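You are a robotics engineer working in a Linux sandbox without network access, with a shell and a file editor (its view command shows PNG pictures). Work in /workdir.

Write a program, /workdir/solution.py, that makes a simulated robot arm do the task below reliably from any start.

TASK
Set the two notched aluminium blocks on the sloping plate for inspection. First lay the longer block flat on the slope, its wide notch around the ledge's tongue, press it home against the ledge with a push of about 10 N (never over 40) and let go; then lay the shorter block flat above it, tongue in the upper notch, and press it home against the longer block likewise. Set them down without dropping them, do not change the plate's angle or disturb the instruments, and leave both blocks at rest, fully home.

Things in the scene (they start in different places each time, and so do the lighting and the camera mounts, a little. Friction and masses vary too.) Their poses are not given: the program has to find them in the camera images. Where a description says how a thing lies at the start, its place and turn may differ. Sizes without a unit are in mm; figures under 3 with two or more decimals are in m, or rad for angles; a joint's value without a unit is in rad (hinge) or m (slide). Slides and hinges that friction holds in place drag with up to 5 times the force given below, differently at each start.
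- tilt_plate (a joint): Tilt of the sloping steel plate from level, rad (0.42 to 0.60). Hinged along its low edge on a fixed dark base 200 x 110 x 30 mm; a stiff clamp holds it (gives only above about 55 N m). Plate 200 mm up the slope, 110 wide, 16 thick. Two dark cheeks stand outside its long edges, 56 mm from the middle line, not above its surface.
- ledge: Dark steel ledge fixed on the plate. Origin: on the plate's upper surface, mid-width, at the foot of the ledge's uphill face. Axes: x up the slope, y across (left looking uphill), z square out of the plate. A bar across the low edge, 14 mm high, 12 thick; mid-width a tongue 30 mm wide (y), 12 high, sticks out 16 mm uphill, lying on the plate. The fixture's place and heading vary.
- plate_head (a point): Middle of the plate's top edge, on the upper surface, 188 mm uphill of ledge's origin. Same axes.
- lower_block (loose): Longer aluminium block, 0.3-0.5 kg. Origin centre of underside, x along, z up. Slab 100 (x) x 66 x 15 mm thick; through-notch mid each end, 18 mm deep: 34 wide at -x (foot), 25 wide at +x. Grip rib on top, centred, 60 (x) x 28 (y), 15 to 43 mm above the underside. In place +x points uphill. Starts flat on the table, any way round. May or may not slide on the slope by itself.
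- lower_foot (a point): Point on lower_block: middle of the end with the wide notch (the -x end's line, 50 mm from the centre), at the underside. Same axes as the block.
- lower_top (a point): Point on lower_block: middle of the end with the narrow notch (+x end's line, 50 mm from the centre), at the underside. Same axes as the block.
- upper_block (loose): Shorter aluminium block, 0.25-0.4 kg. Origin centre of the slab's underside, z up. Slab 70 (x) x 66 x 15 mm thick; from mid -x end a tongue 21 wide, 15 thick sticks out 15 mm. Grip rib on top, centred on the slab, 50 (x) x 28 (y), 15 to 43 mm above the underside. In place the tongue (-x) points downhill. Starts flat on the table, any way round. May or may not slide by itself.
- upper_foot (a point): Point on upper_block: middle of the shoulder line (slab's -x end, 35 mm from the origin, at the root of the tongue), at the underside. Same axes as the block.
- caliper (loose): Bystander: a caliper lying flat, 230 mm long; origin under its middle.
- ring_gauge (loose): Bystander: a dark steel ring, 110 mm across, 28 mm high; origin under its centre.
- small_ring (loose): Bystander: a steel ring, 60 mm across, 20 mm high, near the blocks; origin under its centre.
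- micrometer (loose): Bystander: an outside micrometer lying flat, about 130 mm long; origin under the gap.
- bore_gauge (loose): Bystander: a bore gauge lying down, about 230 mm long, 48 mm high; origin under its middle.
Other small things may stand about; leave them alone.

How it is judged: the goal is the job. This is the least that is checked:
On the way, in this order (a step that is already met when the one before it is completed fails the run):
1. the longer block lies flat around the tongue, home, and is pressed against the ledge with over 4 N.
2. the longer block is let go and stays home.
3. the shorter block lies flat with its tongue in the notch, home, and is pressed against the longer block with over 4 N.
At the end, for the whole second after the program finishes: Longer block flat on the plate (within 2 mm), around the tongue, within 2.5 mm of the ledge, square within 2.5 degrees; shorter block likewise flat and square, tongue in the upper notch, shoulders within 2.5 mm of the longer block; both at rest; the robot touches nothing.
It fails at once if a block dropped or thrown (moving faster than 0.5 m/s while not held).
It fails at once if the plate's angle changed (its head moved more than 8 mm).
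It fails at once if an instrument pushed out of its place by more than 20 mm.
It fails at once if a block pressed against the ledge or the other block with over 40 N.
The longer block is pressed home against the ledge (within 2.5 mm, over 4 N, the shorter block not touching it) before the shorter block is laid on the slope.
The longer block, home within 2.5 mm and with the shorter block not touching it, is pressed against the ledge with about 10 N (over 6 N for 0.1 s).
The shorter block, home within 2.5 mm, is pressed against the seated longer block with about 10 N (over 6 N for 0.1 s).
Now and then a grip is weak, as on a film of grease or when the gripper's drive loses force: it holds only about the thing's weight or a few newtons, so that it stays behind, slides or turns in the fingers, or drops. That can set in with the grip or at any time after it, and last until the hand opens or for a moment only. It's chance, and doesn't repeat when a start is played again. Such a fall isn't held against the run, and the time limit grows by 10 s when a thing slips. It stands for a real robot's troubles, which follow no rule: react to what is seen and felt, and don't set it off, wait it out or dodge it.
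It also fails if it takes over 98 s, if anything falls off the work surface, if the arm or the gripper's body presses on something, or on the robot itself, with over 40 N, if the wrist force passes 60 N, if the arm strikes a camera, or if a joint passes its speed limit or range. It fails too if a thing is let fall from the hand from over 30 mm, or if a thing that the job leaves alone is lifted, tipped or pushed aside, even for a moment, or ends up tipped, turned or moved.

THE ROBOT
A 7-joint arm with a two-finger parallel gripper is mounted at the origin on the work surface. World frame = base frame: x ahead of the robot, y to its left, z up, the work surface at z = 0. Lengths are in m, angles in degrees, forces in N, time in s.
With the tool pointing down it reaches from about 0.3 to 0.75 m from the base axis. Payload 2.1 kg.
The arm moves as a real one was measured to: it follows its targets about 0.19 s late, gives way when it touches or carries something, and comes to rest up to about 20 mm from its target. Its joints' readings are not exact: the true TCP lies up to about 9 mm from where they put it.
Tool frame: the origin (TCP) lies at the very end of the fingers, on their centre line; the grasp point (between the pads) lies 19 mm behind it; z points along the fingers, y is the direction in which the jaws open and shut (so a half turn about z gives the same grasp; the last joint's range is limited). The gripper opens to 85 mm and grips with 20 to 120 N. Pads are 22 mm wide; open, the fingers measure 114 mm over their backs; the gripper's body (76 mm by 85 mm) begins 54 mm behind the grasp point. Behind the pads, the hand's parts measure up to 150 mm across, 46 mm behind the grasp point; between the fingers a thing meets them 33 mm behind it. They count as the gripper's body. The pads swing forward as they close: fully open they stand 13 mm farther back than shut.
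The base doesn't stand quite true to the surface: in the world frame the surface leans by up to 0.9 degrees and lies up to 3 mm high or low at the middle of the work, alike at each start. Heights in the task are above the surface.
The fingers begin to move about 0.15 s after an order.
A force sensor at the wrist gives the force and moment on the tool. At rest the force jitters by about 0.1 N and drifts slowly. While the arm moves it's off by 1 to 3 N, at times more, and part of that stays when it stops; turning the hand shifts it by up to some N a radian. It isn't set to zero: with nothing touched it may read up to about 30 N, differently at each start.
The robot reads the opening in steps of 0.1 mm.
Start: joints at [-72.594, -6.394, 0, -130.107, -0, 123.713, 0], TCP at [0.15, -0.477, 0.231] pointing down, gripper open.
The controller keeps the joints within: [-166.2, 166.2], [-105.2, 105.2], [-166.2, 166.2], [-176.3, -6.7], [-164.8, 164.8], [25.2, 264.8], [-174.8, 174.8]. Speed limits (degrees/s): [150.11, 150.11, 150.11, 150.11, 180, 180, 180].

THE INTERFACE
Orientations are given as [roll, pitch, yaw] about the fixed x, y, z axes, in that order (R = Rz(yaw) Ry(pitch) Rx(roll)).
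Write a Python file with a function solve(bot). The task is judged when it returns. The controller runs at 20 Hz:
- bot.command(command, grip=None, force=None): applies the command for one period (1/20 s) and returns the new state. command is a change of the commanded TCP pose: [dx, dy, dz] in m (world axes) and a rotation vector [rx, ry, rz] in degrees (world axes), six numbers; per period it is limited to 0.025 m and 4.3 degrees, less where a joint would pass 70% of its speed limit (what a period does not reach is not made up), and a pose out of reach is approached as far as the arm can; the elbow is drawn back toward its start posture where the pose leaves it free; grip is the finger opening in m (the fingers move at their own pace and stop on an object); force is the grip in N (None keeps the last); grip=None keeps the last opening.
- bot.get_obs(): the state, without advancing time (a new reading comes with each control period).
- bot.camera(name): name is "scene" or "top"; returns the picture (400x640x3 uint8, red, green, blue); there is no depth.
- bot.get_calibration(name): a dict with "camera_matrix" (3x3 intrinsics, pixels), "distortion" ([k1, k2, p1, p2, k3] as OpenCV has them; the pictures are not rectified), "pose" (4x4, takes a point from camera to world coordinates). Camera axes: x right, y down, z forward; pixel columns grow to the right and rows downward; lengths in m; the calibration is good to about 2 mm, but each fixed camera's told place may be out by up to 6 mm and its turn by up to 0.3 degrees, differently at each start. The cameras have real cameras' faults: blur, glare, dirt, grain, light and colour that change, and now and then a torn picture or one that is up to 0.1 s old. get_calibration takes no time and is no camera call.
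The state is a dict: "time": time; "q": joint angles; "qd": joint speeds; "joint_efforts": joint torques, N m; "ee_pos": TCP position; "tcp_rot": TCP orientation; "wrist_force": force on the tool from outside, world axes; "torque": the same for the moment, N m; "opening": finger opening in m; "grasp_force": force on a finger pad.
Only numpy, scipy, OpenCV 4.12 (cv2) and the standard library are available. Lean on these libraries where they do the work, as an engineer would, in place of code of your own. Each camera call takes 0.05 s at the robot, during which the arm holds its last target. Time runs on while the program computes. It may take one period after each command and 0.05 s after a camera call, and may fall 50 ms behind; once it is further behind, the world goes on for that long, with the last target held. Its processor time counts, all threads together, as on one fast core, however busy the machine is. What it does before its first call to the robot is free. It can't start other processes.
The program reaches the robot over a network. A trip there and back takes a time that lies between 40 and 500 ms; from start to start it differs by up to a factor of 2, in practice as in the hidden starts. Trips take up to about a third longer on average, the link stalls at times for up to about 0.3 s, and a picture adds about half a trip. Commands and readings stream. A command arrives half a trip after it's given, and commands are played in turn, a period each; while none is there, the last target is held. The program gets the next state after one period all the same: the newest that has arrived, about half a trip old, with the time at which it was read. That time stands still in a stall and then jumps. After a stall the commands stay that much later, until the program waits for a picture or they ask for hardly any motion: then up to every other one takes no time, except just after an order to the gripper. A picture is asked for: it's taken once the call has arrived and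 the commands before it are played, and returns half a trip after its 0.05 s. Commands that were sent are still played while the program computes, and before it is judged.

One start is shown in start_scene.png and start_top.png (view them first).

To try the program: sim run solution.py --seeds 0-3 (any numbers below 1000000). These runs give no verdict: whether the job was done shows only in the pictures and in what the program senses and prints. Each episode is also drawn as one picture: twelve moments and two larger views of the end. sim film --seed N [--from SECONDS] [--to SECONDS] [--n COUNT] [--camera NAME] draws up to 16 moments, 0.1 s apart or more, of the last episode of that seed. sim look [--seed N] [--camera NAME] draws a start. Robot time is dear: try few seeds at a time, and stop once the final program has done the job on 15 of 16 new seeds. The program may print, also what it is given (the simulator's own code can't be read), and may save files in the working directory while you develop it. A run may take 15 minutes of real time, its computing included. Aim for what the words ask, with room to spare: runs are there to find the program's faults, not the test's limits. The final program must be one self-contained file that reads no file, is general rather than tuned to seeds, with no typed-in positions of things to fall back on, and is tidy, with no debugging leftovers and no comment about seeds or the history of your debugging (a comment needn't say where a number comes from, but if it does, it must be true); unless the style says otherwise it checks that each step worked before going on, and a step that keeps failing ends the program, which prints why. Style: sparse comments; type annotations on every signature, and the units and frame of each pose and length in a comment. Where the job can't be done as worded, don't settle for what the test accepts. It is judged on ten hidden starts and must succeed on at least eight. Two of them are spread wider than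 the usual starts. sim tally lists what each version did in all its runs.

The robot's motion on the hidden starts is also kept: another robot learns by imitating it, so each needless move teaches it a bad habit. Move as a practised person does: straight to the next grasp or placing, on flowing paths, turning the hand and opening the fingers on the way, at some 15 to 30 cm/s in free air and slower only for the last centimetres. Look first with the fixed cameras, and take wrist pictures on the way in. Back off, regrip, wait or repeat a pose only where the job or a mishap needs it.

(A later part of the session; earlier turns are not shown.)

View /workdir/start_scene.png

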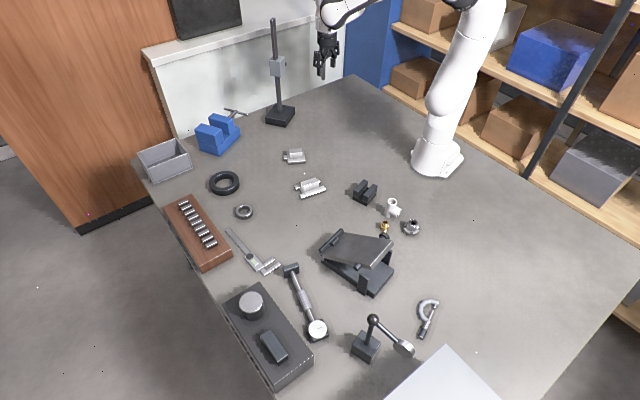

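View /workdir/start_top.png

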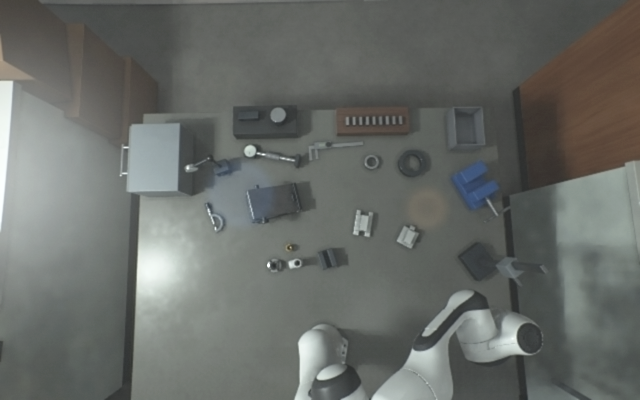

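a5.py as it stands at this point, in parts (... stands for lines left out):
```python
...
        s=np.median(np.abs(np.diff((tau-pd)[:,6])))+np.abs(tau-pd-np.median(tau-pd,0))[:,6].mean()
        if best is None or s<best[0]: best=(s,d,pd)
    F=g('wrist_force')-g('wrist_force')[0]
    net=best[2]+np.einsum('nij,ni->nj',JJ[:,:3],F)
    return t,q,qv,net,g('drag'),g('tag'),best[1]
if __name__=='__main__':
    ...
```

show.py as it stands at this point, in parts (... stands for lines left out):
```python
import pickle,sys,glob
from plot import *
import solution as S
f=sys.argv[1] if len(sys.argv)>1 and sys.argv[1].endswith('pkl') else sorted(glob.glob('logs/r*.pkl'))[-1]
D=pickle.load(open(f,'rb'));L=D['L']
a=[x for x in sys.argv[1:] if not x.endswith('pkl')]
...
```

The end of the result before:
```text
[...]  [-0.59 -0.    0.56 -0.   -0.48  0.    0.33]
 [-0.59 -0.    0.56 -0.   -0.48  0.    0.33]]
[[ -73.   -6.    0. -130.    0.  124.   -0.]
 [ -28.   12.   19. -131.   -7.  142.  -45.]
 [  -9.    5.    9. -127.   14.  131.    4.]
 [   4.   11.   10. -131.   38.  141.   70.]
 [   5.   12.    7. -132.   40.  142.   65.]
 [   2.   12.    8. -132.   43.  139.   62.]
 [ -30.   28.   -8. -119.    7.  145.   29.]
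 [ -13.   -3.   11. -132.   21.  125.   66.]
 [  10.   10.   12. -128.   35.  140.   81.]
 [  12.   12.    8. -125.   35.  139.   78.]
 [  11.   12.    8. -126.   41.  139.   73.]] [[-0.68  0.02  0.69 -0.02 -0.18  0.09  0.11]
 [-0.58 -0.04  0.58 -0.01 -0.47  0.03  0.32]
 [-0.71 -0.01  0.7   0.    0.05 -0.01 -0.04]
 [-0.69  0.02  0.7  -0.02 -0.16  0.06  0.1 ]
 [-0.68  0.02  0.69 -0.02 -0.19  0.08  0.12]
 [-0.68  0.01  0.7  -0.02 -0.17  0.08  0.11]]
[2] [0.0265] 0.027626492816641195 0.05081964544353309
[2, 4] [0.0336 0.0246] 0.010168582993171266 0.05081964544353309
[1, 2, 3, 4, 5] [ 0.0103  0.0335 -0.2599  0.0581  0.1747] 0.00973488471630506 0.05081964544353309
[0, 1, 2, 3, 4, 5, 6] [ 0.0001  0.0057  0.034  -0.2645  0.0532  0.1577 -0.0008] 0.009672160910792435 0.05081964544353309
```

```bash
cd /workdir; cat > a7.py <<'E'
from dbg import *
from plot import *
from scipy.optimize import least_squares
L=load()['L']; g=lambda k:np.array([l[k] for l in L])
t=g('time');q=np.radians(g('q'));qv=np.radians(g('qd'));tau=g('joint_efforts')
KK=[S.kinematics(x) for x in q];JF=np.array([k[2] for k in KK])
K=S.JOINT_STIFFNESS+JF.transpose(0,2,1)@S.FLANGE_STIFFNESS@JF;Dm=np.diag([4,6,5,5,3,2,1.])+JF.transpose(0,2,1)@np.diag([37.]*3+[2]*3)@JF
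T=S.kinematics(S.START_JOINTS)[0];TT=[]
for l in L: T=S.moved(T,l['cmd'][:3],np.radians(l['cmd'][3:]));TT.append(T)
def res(w):
    qd=S.START_JOINTS.copy();QD=[]
    for k,T in enumerate(TT):
        for it in range(2):
            P,J,_=S.kinematics(qd);Ji=np.linalg.pinv(J);qd=qd+Ji@S.twist(P,T)
            if it==0: qd+=(np.eye(7)-Ji@J)@(w*(S.START_JOINTS-qd))
        QD.append(qd)
    QD=np.array(QD);i=np.arange(len(L))
    e=np.array([np.interp(i-4,i,QD[:,j]) for j in range(7)]).T-q
    pd=np.einsum('nij,nj->ni',K,e)-np.einsum('nij,nj->ni',Dm,qv)
    return (tau-pd)[:,0]+.27
out=[]
for c in([2,4],[1,2,3,4,5],list(range(7))):
    def f(x):
        w=np.zeros(7);w[c]=x;return res(w)
    r=least_squares(f,[.03*(j in(2,4)) for j in c],loss='soft_l1',f_scale=.1,max_nfev=12,diff_step=None);print(c,r.x,np.median(abs(r.fun)));out.append(r.fun)
plot(t,[('r',np.array(out).T.clip(-2,2))],'z1.png',H=400,tags=g('tag'))
E
OMP_NUM_THREADS=1 python3 a7.py
```

View /workdir/z1.png

```text
[2, 4] [0.0365 0.0285] 0.12973419854581347
[1, 2, 3, 4, 5] [0.0134 0.0358 0.0114 0.0352 0.0398] 0.0784587190637317
[0, 1, 2, 3, 4, 5, 6] [ 0.0002  0.0027  0.0372  0.0051  0.0328  0.0359 -0.0006] 0.0741179233195173
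```

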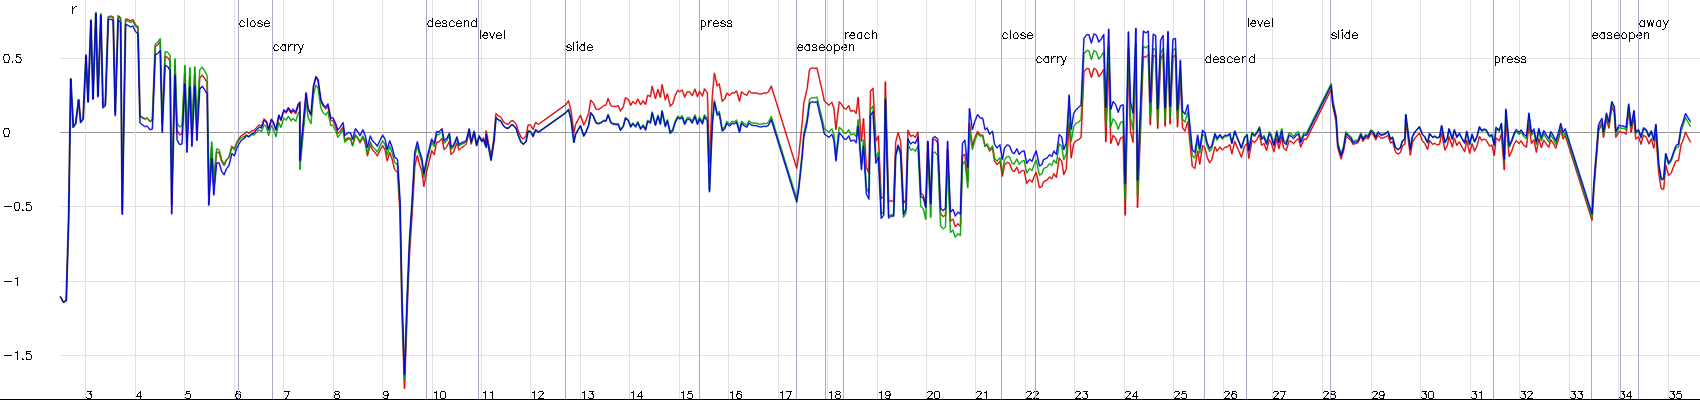

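```bash
cd /workdir; sed -i 's|if it==0: qd+=.*|if it==0: qd+=(np.eye(7)-Ji@J)@(.036*np.array([0,1,1,1,1,1,0])*(S.START_JOINTS-qd))|' a5.py
python3 - <<'E'
s=open('/workdir/a5.py').read()
s=s.replace("    net=best[2]+np.einsum('nij,ni->nj',JJ[:,:3],F)","""    Z=np.array([k[0][:3,2] for k in KK]); M=g('torque')-g('torque')[0]-1.25*np.cross(Z,[0,0,-1.])-np.cross(0.2804*Z,F)
    net=best[2]+np.einsum('nij,ni->nj',JJ,np.c_[F,M])""")
open('/workdir/a5.py','w').write(s)
E
cat > a8.py <<'E'
from a5 import *
import a3
A=[];b=[];jj=[]
for f in sorted(glob.glob('logs/r*.pkl'))[-8:]:
    t,q,qv,net,drag,tag,d=analyse(load(f))
    from scipy.ndimage import uniform_filter1d as U, maximum_filter1d as MX, minimum_filter1d as MN
    acc=np.abs(np.gradient(U(qv,3,0),axis=0)).max(1)/.05
    ok=(MX(acc,5)<.35)&(MX(np.abs(qv).max(1),5)<.15)&(MX(np.gradient(t),7)<.1)
    for i in np.where(ok)[0]:
        P,J,JF=S.kinematics(q[i])
        for j in range(7):
            if (qv[max(i-1,0):i+2,j]*np.sign(qv[i,j])).min()>.008:
                A.append(np.r_[np.eye(7)[j]*np.sign(qv[i,j]),np.eye(7)[j],J[2,j],JF[2,j]]);b.append(net[i,j]);jj.append(j)
A=np.array(A);b=np.array(b);jj=np.array(jj)
for c in (14,16):
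    x=np.linalg.lstsq(A[:,:c],b,rcond=None)[0];r=A[:,:c]@x-b;print(x.round(2),[(round(r[jj==j].std(),2),int((jj==j).sum())) for j in range(7)])
E
python3 a8.py; python3 a5.py 9 19
```

View /workdir/z1.png

```text
[ 0.97  1.14  0.71  0.87  0.79  0.77  0.45  0.08 -1.8   0.15  0.65  0.21  0.01  0.1 ] [(np.float64(0.2), 123), (np.float64(0.22), 97), (np.float64(0.2), 146), (np.float64(0.24), 65), (np.float64(0.08), 116), (np.float64(0.03), 76), (np.float64(0.02), 135)]
[ 0.97  1.14  0.79  0.87  0.76  0.77  0.45  0.08 -0.59  0.11 -0.33  0.05 -0.04  0.1   4.91 -2.7 ] [(np.float64(0.2), 123), (np.float64(0.2), 97), (np.float64(0.21), 146), (np.float64(0.19), 65), (np.float64(0.1), 116), (np.float64(0.04), 76), (np.float64(0.02), 135)]
4.0
```

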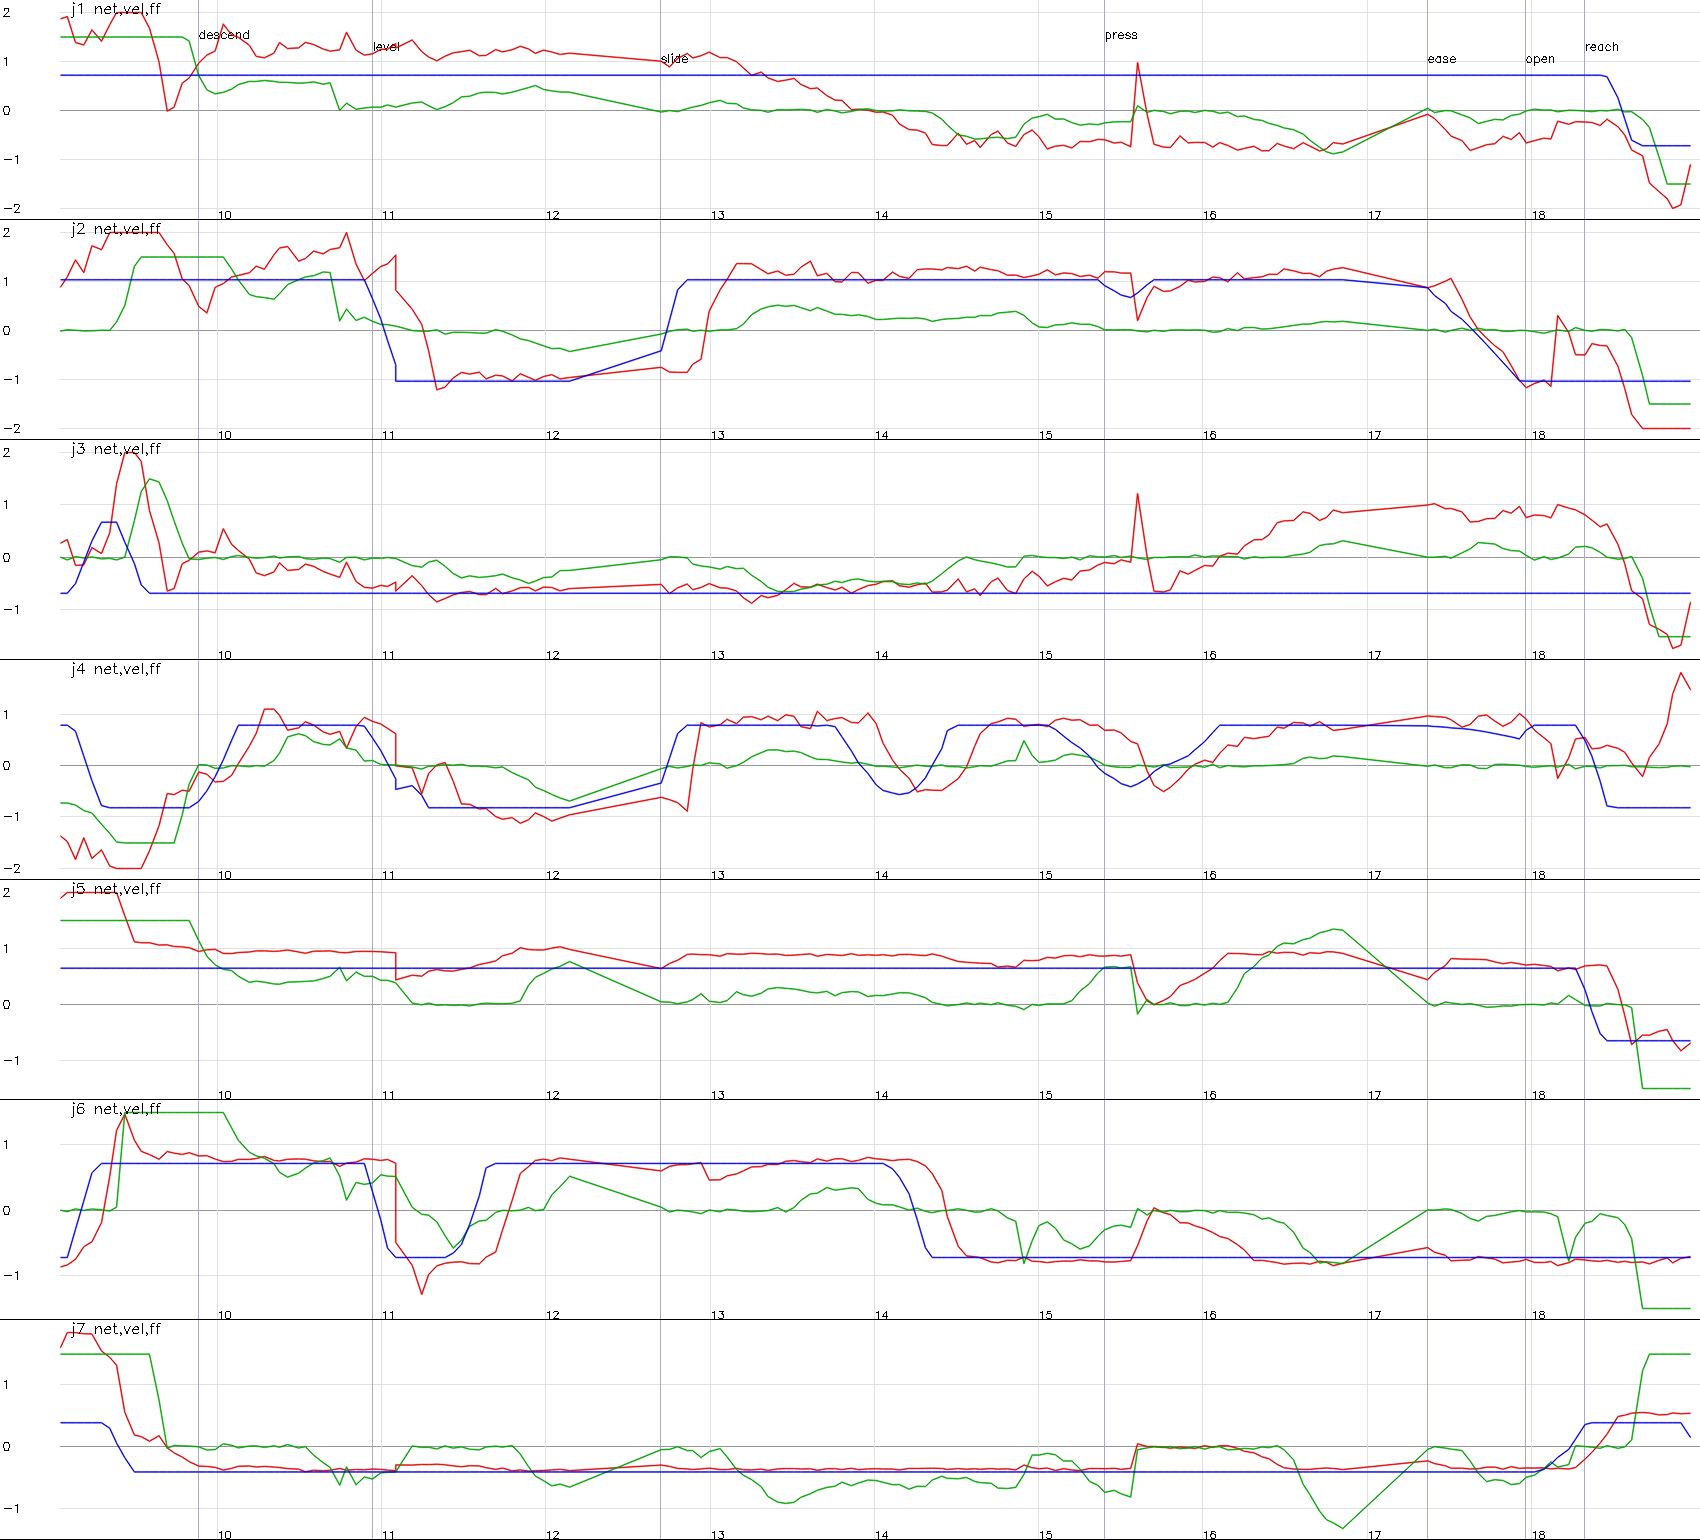

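```bash
cd /workdir; python3 - <<'E'
s=open('solution.py').read()
head=s[:s.index("# ---------------------------------------------------------------- arm")]
head=head.replace('''    engage: float  # m, how far the tongue reaches into the notch
    weight: float  # N, typical
''','''    half_length: float  # m, of the slab
    snag: int  # side (slope y) of the notch from a corner that has caught on the left
    weight: float  # N, typical
''').replace("0.050, 0.016, 3.9)","0.050, 0.050, 1, 3.9)").replace("0.135, 0.015, 3.2)","0.135, 0.035, -1, 3.2)")
head=head.replace('''class Mishap(Exception):
    """A step did not work."""
''','''class Mishap(Exception):
    """A step did not work."""


class Slip(Mishap):
    """The block is on the plate between the fingers, but they do not hold it."""
''')
i=head.index("def find_on_slope(")
head=head[:i]+'''def track(view: View, block: Block, surface: Array, shift: Array, guess: Array, reach: float, others: Parts) -> Fit:
    """The block flat on a surface (world pose) within reach (m) of guess = (x, y, yaw), surface frame.

    shift (m, world) is the camera's error at that place.
    """
    def model(p: Array) -> Parts:
        return [(block.solid, surface @ on_table(p))]

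    grid = shift_grid(surface, reach)
    match = view.agreement(model(guess), grid + shift, others)
    fits = []
    for _ in range(3):
        best = grid[match.argmax()]
        match[np.linalg.norm(grid - best, axis=1) < 0.005] = -1
        start = guess + np.r_[best @ surface[:3, :2], 0]
        fits.append(refine([view], model, start, (0.01, 0.01, 0.03), shift[None], 0.0001, others))
    return max(fits, key=lambda fit: fit.scores[0])


'''
tail='''# ---------------------------------------------------------------- arm

LINKS = ((0, 0.333, 0), (0, 0, -1), (0, 0.316, 1), (0.0825, 0, 1),
         (-0.0825, 0.384, -1), (0, 0, 1), (0.088, 0, 1))  # a (m), d (m), twist in quarter turns
FLANGE, TOOL = 0.107, 0.2804  # m along tool z, from the last joint (the sensor's origin) to flange and TCP
START_JOINTS = np.radians([-72.594, -6.394, 0, -130.107, 0, 123.713, 0])
JOINT_STIFFNESS = np.diag([40.0, 30, 50, 25, 35, 25, 10])  # N m/rad
FLANGE_STIFFNESS = np.diag([400.0, 400, 400, 15, 15, 15])  # N/m, N m/rad
JOINT_FRICTION = np.array([0.8, 1.05, 0.7, 0.8, 0.7, 0.7, 0.4])  # N m
JOINT_BIAS = np.array([0.05, -1.8, 0.1, 0.6, 0.15, 0, 0.05])  # N m
ELBOW_RETURN = 0.036 * np.array([0, 1, 1, 1, 1, 1, 0])  # per period
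HAND_MOMENT = 1.25  # N m, the hand's weight about the sensor when held level
UP = np.array([0.0, 0.0, 1.0])


def kinematics(q: Array) -> tuple[Array, Array, Array]:
    """World pose of the TCP, and the Jacobians at the TCP and at the flange."""
    pose, joints = np.eye(4), []
    for (a, d, sa), angle in zip(LINKS, q):
        ca, c, s = 1 - abs(sa), np.cos(angle), np.sin(angle)
        pose = pose @ np.array([[c, -s, 0, a], [s * ca, c * ca, -sa, -d * sa],
                                [s * sa, c * sa, ca, d * ca], [0, 0, 0, 1]])
        joints.append(pose)
    origins, axes = np.array(joints)[:, :3, 3], np.array(joints)[:, :3, 2]
    flange, tcp = pose @ frame((0, 0, FLANGE)), pose @ frame((0, 0, TOOL))
    return tcp, *(np.vstack([np.cross(axes, p[:3, 3] - origins).T, axes.T]) for p in (tcp, flange))


class Arm:
    """Makes the soft arm follow a goal pose by offsetting its target for friction and load."""

    def __init__(self, bot: Any) -> None:
        self.bot = bot
        self.payload = 0.0  # N
        self.time = -1.0  # s
        self.wrenches: deque[Array] = deque(maxlen=10)  # force and moment at the sensor, world axes
        self._read(bot.get_obs())
        self.target = kinematics(START_JOINTS)[0]  # the controller's commanded TCP pose, world
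        self.goal = self.pose
        self.goals = deque([self.goal] * 30, maxlen=30)
        self.lag = 7  # periods from a goal to the reading that shows it
        self.trim = np.zeros(6)  # m and rad, world axes
        self.drag = np.zeros(7)  # each joint's friction, -1 to 1

    def _read(self, obs: dict) -> None:
        self.obs, self.fresh, self.time = obs, obs["time"] > self.time, obs["time"]
        self.pose = frame(obs["ee_pos"])  # measured TCP pose, world
        self.pose[:3, :3] = Rotation.from_euler("xyz", obs["tcp_rot"], degrees=True).as_matrix()
        if self.fresh:
            sag = (HAND_MOMENT + self.payload * TOOL) * np.cross(UP, self.pose[:3, 2])
            self.wrenches.append(np.concatenate([obs["wrist_force"], obs["torque"] - sag]))

    def wrench(self, count: int) -> Array:
        """Median of the last count readings."""
        return np.median(list(self.wrenches)[-count:], 0)

    def step(self, goal: Array, push: Array = np.zeros(3), yielding: Sequence[Array] = (),
             grip: Optional[float] = None, force: Optional[float] = None) -> None:
        """One period toward the goal (TCP, world), exerting push (N, world).

        Position errors along the yielding directions (world) are left uncorrected.
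        """
        q = np.radians(self.obs["q"])
        _, jacobian, flange = kinematics(q)
        inverse = np.linalg.pinv(jacobian)

        error = twist(self.pose, self.goals[-self.lag])
        for direction in yielding:
            error[:3] -= direction * (direction @ error[:3])
        pace = twist(self.goals[-self.lag - 4], self.goals[-self.lag + 2]) / (6 * DT)
        calm = 1 / (1 + np.sum((pace / np.repeat([0.04, 0.15], 3)) ** 2) ** 2)
        correction = self.fresh * calm * 0.5 / self.lag * error
        bound = np.repeat([0.012, 0.05], 3)
        self.trim = np.clip((self.trim + correction) * (0.95 + 0.05 * calm), -bound, bound)

        travel = inverse @ (twist(self.goal, goal) + correction)
        travel += (np.eye(7) - inverse @ jacobian) @ (ELBOW_RETURN * (START_JOINTS - q))
        self.drag = np.clip(self.drag + np.clip(travel / 0.001, -0.6, 0.6), -1, 1)
        torque = JOINT_FRICTION * self.drag + JOINT_BIAS + jacobian[:3].T @ (push + self.payload * UP)
        stiffness = JOINT_STIFFNESS + flange.T @ FLANGE_STIFFNESS @ flange
        offset = jacobian @ np.linalg.solve(stiffness, torque) + self.trim

        change = twist(self.target, moved(goal, offset[:3], offset[3:]))
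        shift, turn = limited(change[:3], 0.022), limited(change[3:], np.radians(4.2))
        self.target = moved(self.target, shift, turn)
        self.goal = goal
        self.goals.append(goal)
        self._read(self.bot.command(np.concatenate([shift, np.degrees(turn)]), grip, force))

    def look(self, cameras: Sequence[str], repeats: int = 1) -> list[View]:
        """Take pictures; their round trips also tell how late the arm follows."""
        pictures, times = [], []
        for name in list(cameras) * repeats:
            pictures.append(self.bot.camera(name))
            times.append(self.bot.get_obs()["time"])
        if len(times) > 2:
            trip = (np.median(np.diff(times)) - DT) / 1.5
            self.lag = int(np.clip(round((trip + 0.2) / DT), 4, 16))
        self._read(self.bot.get_obs())
        self.goals.extend([self.goal] * self.lag)
        return [View(self.bot.get_calibration(name), pictures[k::len(cameras)]) for k, name in enumerate(cameras)]


# ---------------------------------------------------------------- paths

SPEED, TURN_RATE, ACCELERATION = 0.27, np.radians(72), 0.6  # m/s, rad/s, m/s^2
CREEP = 0.022  # m/s, toward a contact


def heading(tcp: Array) -> float:
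    """World yaw of a downward TCP pose, taken from its y axis, which stays level on the slope."""
    return float(np.arctan2(tcp[0, 1], -tcp[1, 1]))


def wrist_angle(tcp: Array) -> float:
    """Roughly the last joint's angle at a TCP pose (world)."""
    return float(wrapped(np.arctan2(tcp[1, 3], tcp[0, 3]) - heading(tcp)))


def spin_between(start: Array, end: Array) -> float:
    """Turn of the hand about the vertical that keeps the last joint in range."""
    swing = np.arctan2(end[1, 3], end[0, 3]) - np.arctan2(start[1, 3], start[0, 3])
    return float(swing - wrist_angle(end) + wrist_angle(start))


def curve(start: Array, via: Sequence[Array], end: Array, turning: tuple[float, float]) -> Array:
    """TCP poses (world) along a spline steered by via points (m, world).

    The hand turns over the part of the way given by turning.
    """
    points = np.array([start[:3, 3], *via, end[:3, 3]])
    degree = min(3, len(points) - 1)
    knots = np.r_[[0] * degree, np.linspace(0, 1, len(points) - degree + 1), [1] * degree]
    s = np.linspace(0, 1, 100)
    share = np.clip((s - turning[0]) / (turning[1] - turning[0]), 0, 1)
    share = (share * share * (3 - 2 * share))[:, None]
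    lean = [np.cross(pose[:3, 2], UP) / np.sinc(np.arccos(min(1, -pose[2, 2])) / np.pi) for pose in (start, end)]
    upright = [moved(pose, np.zeros(3), -turn) for pose, turn in zip((start, end), lean)]
    spin = spin_between(start, end)
    spin += wrapped(twist(*upright)[5] - spin)
    turns = Rotation.from_rotvec(lean[0] + share * (lean[1] - lean[0])) * Rotation.from_rotvec(share * spin * UP)
    poses = np.tile(np.eye(4), (len(s), 1, 1))
    poses[:, :3, :3] = turns.as_matrix() @ upright[0][:3, :3]
    poses[:, :3, 3] = BSpline(knots, points, degree)(s)
    return poses


def arc(start: Array, end: Array, load: Array, obstacles: Parts) -> Array:
    """A low path between TCP poses (world) that leaves and arrives along the fingers.

    It is raised until the load's points (m, tool frame) clear the obstacles.
    """
    out, back = -start[:3, 2], -end[:3, 2]
    leaving = start[2, 3] < 0.2 or out[2] < 0.97
    for lift in np.arange(0, 0.16, 0.015):
        via = [start[:3, 3] + h * out + lift * w * UP for h, w in ((0.05, 0), (0.09, 1))] if leaving else []
        via += [end[:3, 3] + h * back + lift * w * UP for h, w in ((0.09, 1), (0.05, 0))]
        poses = curve(start, via, end, (0.15 if leaving else 0, 0.85 if leaving else 0.75))
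        away = [p for p in poses[::2] if min(np.linalg.norm(p[:3, 3] - e[:3, 3]) for e in (start, end)) > 0.06]
        points = np.concatenate([apply(p, load) for p in away] + [UP[None]])
        gaps = [solid.distance(apply(np.linalg.inv(pose), points)).min() for solid, pose in obstacles]
        if min(gaps) > 0.025 and points[:, 2].min() > 0.05:
            break
    return poses


def timed(poses: Array, end_speed: float = 0.0) -> list[Array]:
    """One pose per period along the path, within the speed limits."""
    turns = Rotation.from_matrix(poses[:, :3, :3])
    steps = np.c_[np.diff(poses[:, :3, 3], axis=0), (turns[1:] * turns[:-1].inv()).as_rotvec()]
    lengths = 1e-9 + np.linalg.norm([np.linalg.norm(steps[:, :3], axis=1),
                                     np.linalg.norm(steps[:, 3:], axis=1) * SPEED / TURN_RATE], 4, axis=0)
    along = np.r_[0, np.cumsum(lengths)]
    left = along[-1] - along
    speed = np.minimum.reduce([np.full(len(along), SPEED), np.sqrt(2 * ACCELERATION * along),
                               np.sqrt(end_speed ** 2 + 2 * ACCELERATION * left), CREEP + 3.0 * left])
    times = np.r_[0, np.cumsum(2 * lengths / (speed[1:] + speed[:-1]))]
    ticks = np.linspace(0, times[-1], int(np.ceil(times[-1] / DT)) + 1)[1:]
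    index = np.interp(np.interp(ticks, times, along), along, np.arange(len(along)))
    whole = np.minimum(index.astype(int), len(steps) - 1)
    return [moved(poses[i], f * steps[i, :3], f * steps[i, 3:]) for i, f in zip(whole, index - whole)]


# ---------------------------------------------------------------- on the slope

GRASP_HEIGHT = 0.021  # m, TCP above the block's underside
GRASPS = [frame((0, 0, GRASP_HEIGHT), yaw) @ np.diag([1.0, -1, -1, 1]) for yaw in (0, np.pi)]  # TCP, block frame
OPEN, RIB = 0.062, 0.028  # m
GRIP = 70.0  # N
PRESS, SEAT = 11.0, 5.0  # N, down the slope and onto the plate
TONGUE = 0.016  # m, how far short of home a block stops when it misses the notch


def note(arm: Arm, *what: Any) -> None:
    arm.bot.note(*what)


def check_held(arm: Arm) -> None:
    if abs(arm.obs["opening"] - RIB) > 0.006:
        raise Mishap("it is not in the fingers")


class Contact:
    """Guides the held block on the plate by touch. Positions (m) and forces (N) are in the slope frame."""

    def __init__(self, arm: Arm, block: Block, slope: Array, grasp: Array, offset: Array) -> None:
        self.arm, self.block, self.slope, self.axes = arm, block, slope, slope[:3, :3]
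        self.grasp, self.held = grasp, np.linalg.inv(grasp)
        self.offset = offset.copy()  # where the arm reads the block to be, less where it is
        self.tare = arm.wrench(5)
        self.asked = [np.zeros(3)] * 20  # contact force wanted in each period so far
        self.extra = np.zeros(3)  # push added to reach it

    def place(self, tcp: Optional[Array] = None) -> Array:
        """The block's origin for a TCP pose (world), by default the measured one."""
        tcp = self.arm.pose if tcp is None else tcp
        return ((tcp @ self.held)[:3, 3] - self.slope[:3, 3]) @ self.axes - self.offset

    def short(self) -> float:
        """Distance left to home."""
        return self.place()[0] - self.block.home

    def felt(self, count: int = 3) -> tuple[Array, Array]:
        """Contact force, and its moment (N m) about the middle of the slab."""
        wrench = self.arm.wrench(count) - self.tare
        lever = -(TOOL + GRASP_HEIGHT - 0.007) * self.arm.pose[:3, 2]
        return wrench[:3] @ self.axes, (wrench[3:] + np.cross(lever, wrench[:3])) @ self.axes

    def step(self, velocity: Sequence[float] = (0, 0), press: Optional[float] = None, seat: float = SEAT,
             square: bool = False) -> None:
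        """One period: move at velocity (m/s), or press downhill, while the plate levels the block."""
        arm = self.arm
        check_held(arm)
        force, moment = self.felt()
        forced = np.array([press is not None, 0, 1])
        self.asked.append(self.asked[-1] + np.clip((press or 0, 0, seat) - self.asked[-1], -1.2, 1.2))
        error = np.clip(self.asked[-arm.lag] - force, -3, 3)
        self.extra = forced * np.clip(self.extra + arm.fresh * 0.35 / arm.lag * error, -5, 5)

        lead = self.place() - self.place(arm.goal)
        follow = forced * np.clip(0.15 * (lead - np.clip(lead, -0.001, 0.001)), -0.015 * DT, 0.015 * DT)
        # The moment as a share of the one that would tip the block over an edge.
        tipping = np.array([0.033, self.block.half_length, 0.033]) * np.maximum(force[[2, 2, 0]], 5)
        share = np.clip(moment / tipping, -1, 1) * (1, 1, square)
        turn = 0.04 * DT * (share - np.clip(share, -0.25, 0.25))
        shift = np.r_[velocity, 0] * DT + arm.fresh * follow
        goal = moved(arm.goal @ self.held, self.axes @ shift, arm.fresh * self.axes @ turn) @ self.grasp
        note(arm, None, force, moment, self.place(), self.place(arm.goal), self.asked[-1] + self.extra)
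        arm.step(goal, -self.axes @ (self.asked[-1] + self.extra), self.axes.T[[0, 2]])
        self.rocking = float(np.abs(share).max())

    def rebase(self, axis: int, beyond: float = 0.0) -> None:
        """Bring the goal back to the hand (plus beyond) along an axis, keeping up the force there."""
        arm = self.arm
        lead = (self.place(arm.goal) - self.place())[axis] - beyond
        arm.goal = moved(arm.goal, -lead * self.axes[:, axis])
        arm.goals.extend([arm.goal] * arm.lag)
        now = self.asked[-1].copy()
        now[axis] = max(self.felt()[0][axis], 0) * (axis != 1)
        self.asked += [now] * arm.lag

    def touch_down(self) -> None:
        """Lower the block until it lies flat on the plate."""
        arm, normal = self.arm, self.axes[:, 2]
        note(arm, "descend")
        early = []
        for k in range(60):
            check_held(arm)
            if arm.lag - 4 <= k <= arm.lag + 2 and (k < arm.lag or self.felt(1)[0][2] < 1.5):
                early.append(arm.wrenches[-1])
                self.tare = np.median(early, 0)
            arm.step(moved(arm.goal, -CREEP * DT * normal), yielding=[normal])
            if k >= arm.lag and self.felt()[0][2] > 1.8:
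                break
        else:
            raise Mishap("it did not meet the plate")
        self.rebase(2)
        note(arm, "level")
        calm = 0
        for _ in range(140):
            self.step(seat=8.0)
            calm = calm + 1 if self.rocking < 0.6 and self.felt()[0][2] > 5 else 0
            if calm >= 5:
                return

    def slide(self, lane: float) -> None:
        """Slide downhill along y = lane until something stops the block."""
        note(self.arm, "slide")
        self.rebase(0)
        self.asked[-1] = self.asked[-1] * (0, 0, 1)
        sliding, trail = False, []
        for _ in range(200):
            goal, here = self.place(self.arm.goal), self.place()
            side = np.clip((lane - goal[1]) / DT, -0.02, 0.02)
            ready = abs(lane - here[1]) < 0.001 or goal[0] - self.block.home > TONGUE + 0.004
            sliding = sliding or ready and goal[0] - self.block.home <= TONGUE + 0.004 or len(trail) > 50
            self.step((-CREEP if ready or sliding else 0, side))
            force = self.felt()[0]
            if self.arm.fresh:
                trail.append(here[0])
            if self.short() < -0.010:
                raise Slip("the fingers slide along the rib")
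            if len(trail) > 4 and trail[-4] - trail[-1] < 0.0008 and force[0] > 2.0 + 0.6 * force[2]:
                return self.rebase(0)
        raise Mishap("nothing stops it")

    def find_notch(self) -> bool:
        """Feel sideways until the block goes on downhill. False if it turns out to be in the notch already."""
        note(self.arm, "feel", self.place())
        for _ in range(5):
            self.step(press=5.0)
        force, moment = self.felt(6)
        caught = -(moment[2] + 0.05 * force[1]) / max(force[0], 1.0)  # y of the touching corner
        first = self.block.snag * np.sign(caught)
        start, walls = self.place(), []
        note(self.arm, "feel2", caught)
        for side, reach in ((first, 0.012), (-first, 0.016), (first, 0.022)):
            for _ in range(160):
                self.step((0, 0.009 * side), press=5.0, seat=4.0)
                gone, force = self.place() - start, self.felt()[0]
                if gone[0] < -0.0025:
                    self.rebase(1, 0.0005 * side)
                    note(self.arm, "in", self.place())
                    return True
                if -side * force[1] > 3.0 + 0.6 * (force[0] + force[2]):
                    walls.append(self.place()[1])
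                    self.rebase(1)
                    break
                if side * gone[1] > reach:
                    self.rebase(1)
                    break
            if len(walls) == 2:
                self.rebase(1, (walls[0] - walls[1]) / 2)
                return False
        raise Mishap("it does not go into the notch")

    def press(self) -> None:
        """Press the block home until the force has stood steady."""
        note(self.arm, "press", self.place())
        start, trail = self.short(), []
        for _ in range(100):
            self.step(press=PRESS, seat=SEAT + 1, square=True)
            if self.short() < start - 0.007:
                raise Slip("it gives way under the push")
            if self.arm.fresh:
                trail = trail + [self.short()] if self.felt()[0][0] > PRESS - 1.5 else []
            if len(trail) >= 6 and abs(trail[-6] - trail[-1]) < 0.0005 and (self.rocking < 0.7 or len(trail) > 30):
                return
        raise Slip("the push does not build up")

    def let_go(self) -> None:
        arm = self.arm
        note(arm, "ease")
        push = self.asked[-1] + self.extra
        rest = arm.payload * self.axes[2] * (0, 0, 1)
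        for share in [*np.linspace(0.15, 1, 7), 1, 1]:
            arm.step(arm.goal, -self.axes @ (push + share * (rest + (1.5, 0, 0) - push)), np.eye(3))
        arm.payload = 0.0
        note(arm, "open")
        for _ in range(40):
            arm.step(arm.goal, yielding=np.eye(3), grip=OPEN)
            if arm.obs["opening"] > RIB + 0.003:
                return
        raise Mishap("the fingers do not open")


# ---------------------------------------------------------------- the job

CAMERAS = ("scene", "top")
SEEN = 0.35  # share of a block's edges that must be found to trust a single camera


class Job:
    def __init__(self, bot: Any) -> None:
        self.arm = Arm(bot)
        self.lookout = self.arm.pose  # TCP pose (world) from which the arm hides nothing
        views = self.arm.look(CAMERAS, 2)
        self.fixture = find_fixture(views)
        self.parts = list(fixture_parts(self.fixture.params))
        self.slope = self.parts[0][1]
        longer = find_on_table(views, LONGER, [])
        shorter = find_on_table(views, SHORTER, [longer.params])
        self.places = {LONGER.name: on_table(longer.params), SHORTER.name: on_table(shorter.params)}
        self.offset = np.zeros(3)  # m, slope frame: the arm's reading less the cameras'
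        self.bias = np.zeros(3)  # m, slope frame: where the scene camera sees a block, less where it is
        self.lane = 0.0  # m, slope y of the notch
        note(self.arm, "fit", self.fixture, longer, shorter, self.arm.lag)

    def obstacles(self, block: Block) -> Parts:
        other = SHORTER if block is LONGER else LONGER
        return [*self.parts, (other.solid, self.places[other.name])]

    def home(self, block: Block) -> Array:
        return self.slope @ frame((block.home, self.lane, 0))

    def close(self) -> None:
        arm = self.arm
        note(arm, "close")
        for _ in range(arm.lag + 14):
            arm.step(arm.goal, yielding=[arm.goal[:3, 2]], grip=0.0, force=GRIP)
            if arm.obs["grasp_force"] > 0.6 * GRIP:
                break
        check_held(arm)

    def pick(self, block: Block) -> Array:
        """Grasp the block by its rib; returns the TCP's pose in the block's frame."""
        arm, place = self.arm, self.places[block.name]

        def effort(grasp: Array) -> float:
            take, lay = place @ grasp, self.home(block) @ grasp
            strained = max(abs(wrist_angle(take)), abs(wrist_angle(lay))) > np.radians(155)
            return abs(spin_between(arm.goal, take)) + 1.5 * abs(spin_between(take, lay)) + 10 * strained

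        grasp = min(GRASPS, key=effort)
        note(arm, "reach")
        for pose in timed(arc(arm.goal, place @ grasp, HAND.corners[:24], self.obstacles(block))):
            arm.step(pose, grip=OPEN)
        self.close()
        return grasp

    def carry(self, block: Block, grasp: Array) -> None:
        arm = self.arm
        hover = self.home(block) @ frame(np.array([TONGUE + 0.016, 0, 0.018]) + self.offset * (0, 1, 0.5)) @ grasp
        load = apply(np.linalg.inv(grasp), block.solid.corners)
        note(arm, "carry")
        arm.payload = block.weight
        for pose in timed(arc(arm.goal, hover, load, self.obstacles(block)), CREEP):
            arm.step(pose)
            check_held(arm)

    def sight(self, block: Block, guess: Array, reach: float) -> Optional[Array]:
        """Position (m, slope frame) of the block on the plate near guess, if the scene camera shows it."""
        view, = self.arm.look(CAMERAS[:1])
        others = [(HAND, self.arm.pose), *self.obstacles(block)[3:]]
        fit = track(view, block, self.slope, self.fixture.shifts[0], np.r_[(guess + self.bias)[:2], 0], reach, others)
        note(self.arm, "seen", fit, guess)
        return np.r_[fit.params[:2], 0] - self.bias if fit.scores[0] > SEEN else None

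    def lay(self, block: Block, grasp: Array) -> None:
        contact = Contact(self.arm, block, self.slope, grasp, self.offset)
        contact.touch_down()
        seen = self.sight(block, contact.place(), 0.018)
        if seen is not None:
            # The shorter block takes its lane from the arm's reading at the longer one, which is the finer.
            contact.offset += (contact.place() - seen) * (1, block is LONGER, 1)
        contact.slide(self.lane)
        if contact.short() > 0.007 and contact.find_notch():
            contact.slide(contact.place(self.arm.goal)[1])
        contact.press()
        seen = self.sight(block, contact.place(), 0.018)
        self.offset = contact.offset + (contact.short(), 0, 0)
        self.lane = contact.place()[1]
        PROBE
        contact.let_go()
        self.places[block.name] = self.home(block)

    def run(self) -> None:
        for block in (LONGER, SHORTER):
            grasp = self.pick(block)
            self.carry(block, grasp)
            self.lay(block, grasp)
        start = self.arm.goal
        note(self.arm, "away")
        for pose in timed(curve(start, [], moved(start, 0.09 * self.slope[:3, 2]), (0, 1))):
            self.arm.step(pose)
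        self.arm.look(CAMERAS)


def solve(bot: Any) -> None:
    Job(bot).run()
'''
tail=tail.replace("        PROBE\n",'''        if block is LONGER:
            note(self.arm, "probe")
            w = []
            for side in (1, -1):
                for _ in range(50):
                    contact.step((0, 0.008 * side), press=1.5, seat=4.0)
                    if -side * contact.felt()[0][1] > 5: break
                w.append(contact.place()[1]); contact.rebase(1)
            note(self.arm, "walls", np.array(w), np.mean(w))
            for _ in range(20):
                contact.step((0, np.clip((np.mean(w) - contact.place(self.arm.goal)[1]) / DT, -.01, .01)), press=4)
            self.lane = contact.place()[1]
''')
open('solution.py','w').write(head+tail)
E
./go.sh 3; python3 show.py
```

View /workdir/z1.png

```text
seed 3: ran (44.22 s, 1.2 s of it while the program computed)
  peaks (forces smoothed over 0.04 s; joint_speed as a share of its limit): {'wrist_N': 10.66, 'joint_speed': 0.37}
  printed:
    1.9 fit (array([0.5078, 0.1313, 1.6502, 0.4344]), array([0.71, 0.58])) (array([ 0.5473, -0.0585,  4.0137]), array([0.62, 0.74])) (array([ 0.467 , -0.3696,  1.8725]), array([0.47, 0.73])) 6
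    16.2 seen (array([ 0.0832,  0.0029, -0.0129]), array([0.58])) [ 0.0825 -0.001   0.0039]
    18.0 feel [ 0.0585 -0.0013 -0.0002]
    18.3 feel2 0.026962099942789485
    19.1 in [0.0544 0.003  0.0001]
    20.6 press [0.0427 0.0047 0.0001]
    22.0 seen (array([ 0.0429,  0.0043, -0.0173]), array([0.5])) [0.0421 0.0041 0.0001]
    25.0 walls [0.0061 0.0018] 0.003968488900729875
    36.6 seen (array([ 0.1676,  0.0049, -0.0001]), array([0.62])) [0.1767 0.0029 0.0042]
    39.1 press [ 0.133   0.0024 -0.    ]
    40.4 seen (array([ 0.1268, -0.0023,  0.0007]), array([0.42])) [ 0.1324  0.0022 -0.0001]
    logs/r17992171952.pkl
seed 3 drawn, picture: /workdir/pics/film_13_3.png
1 run
```

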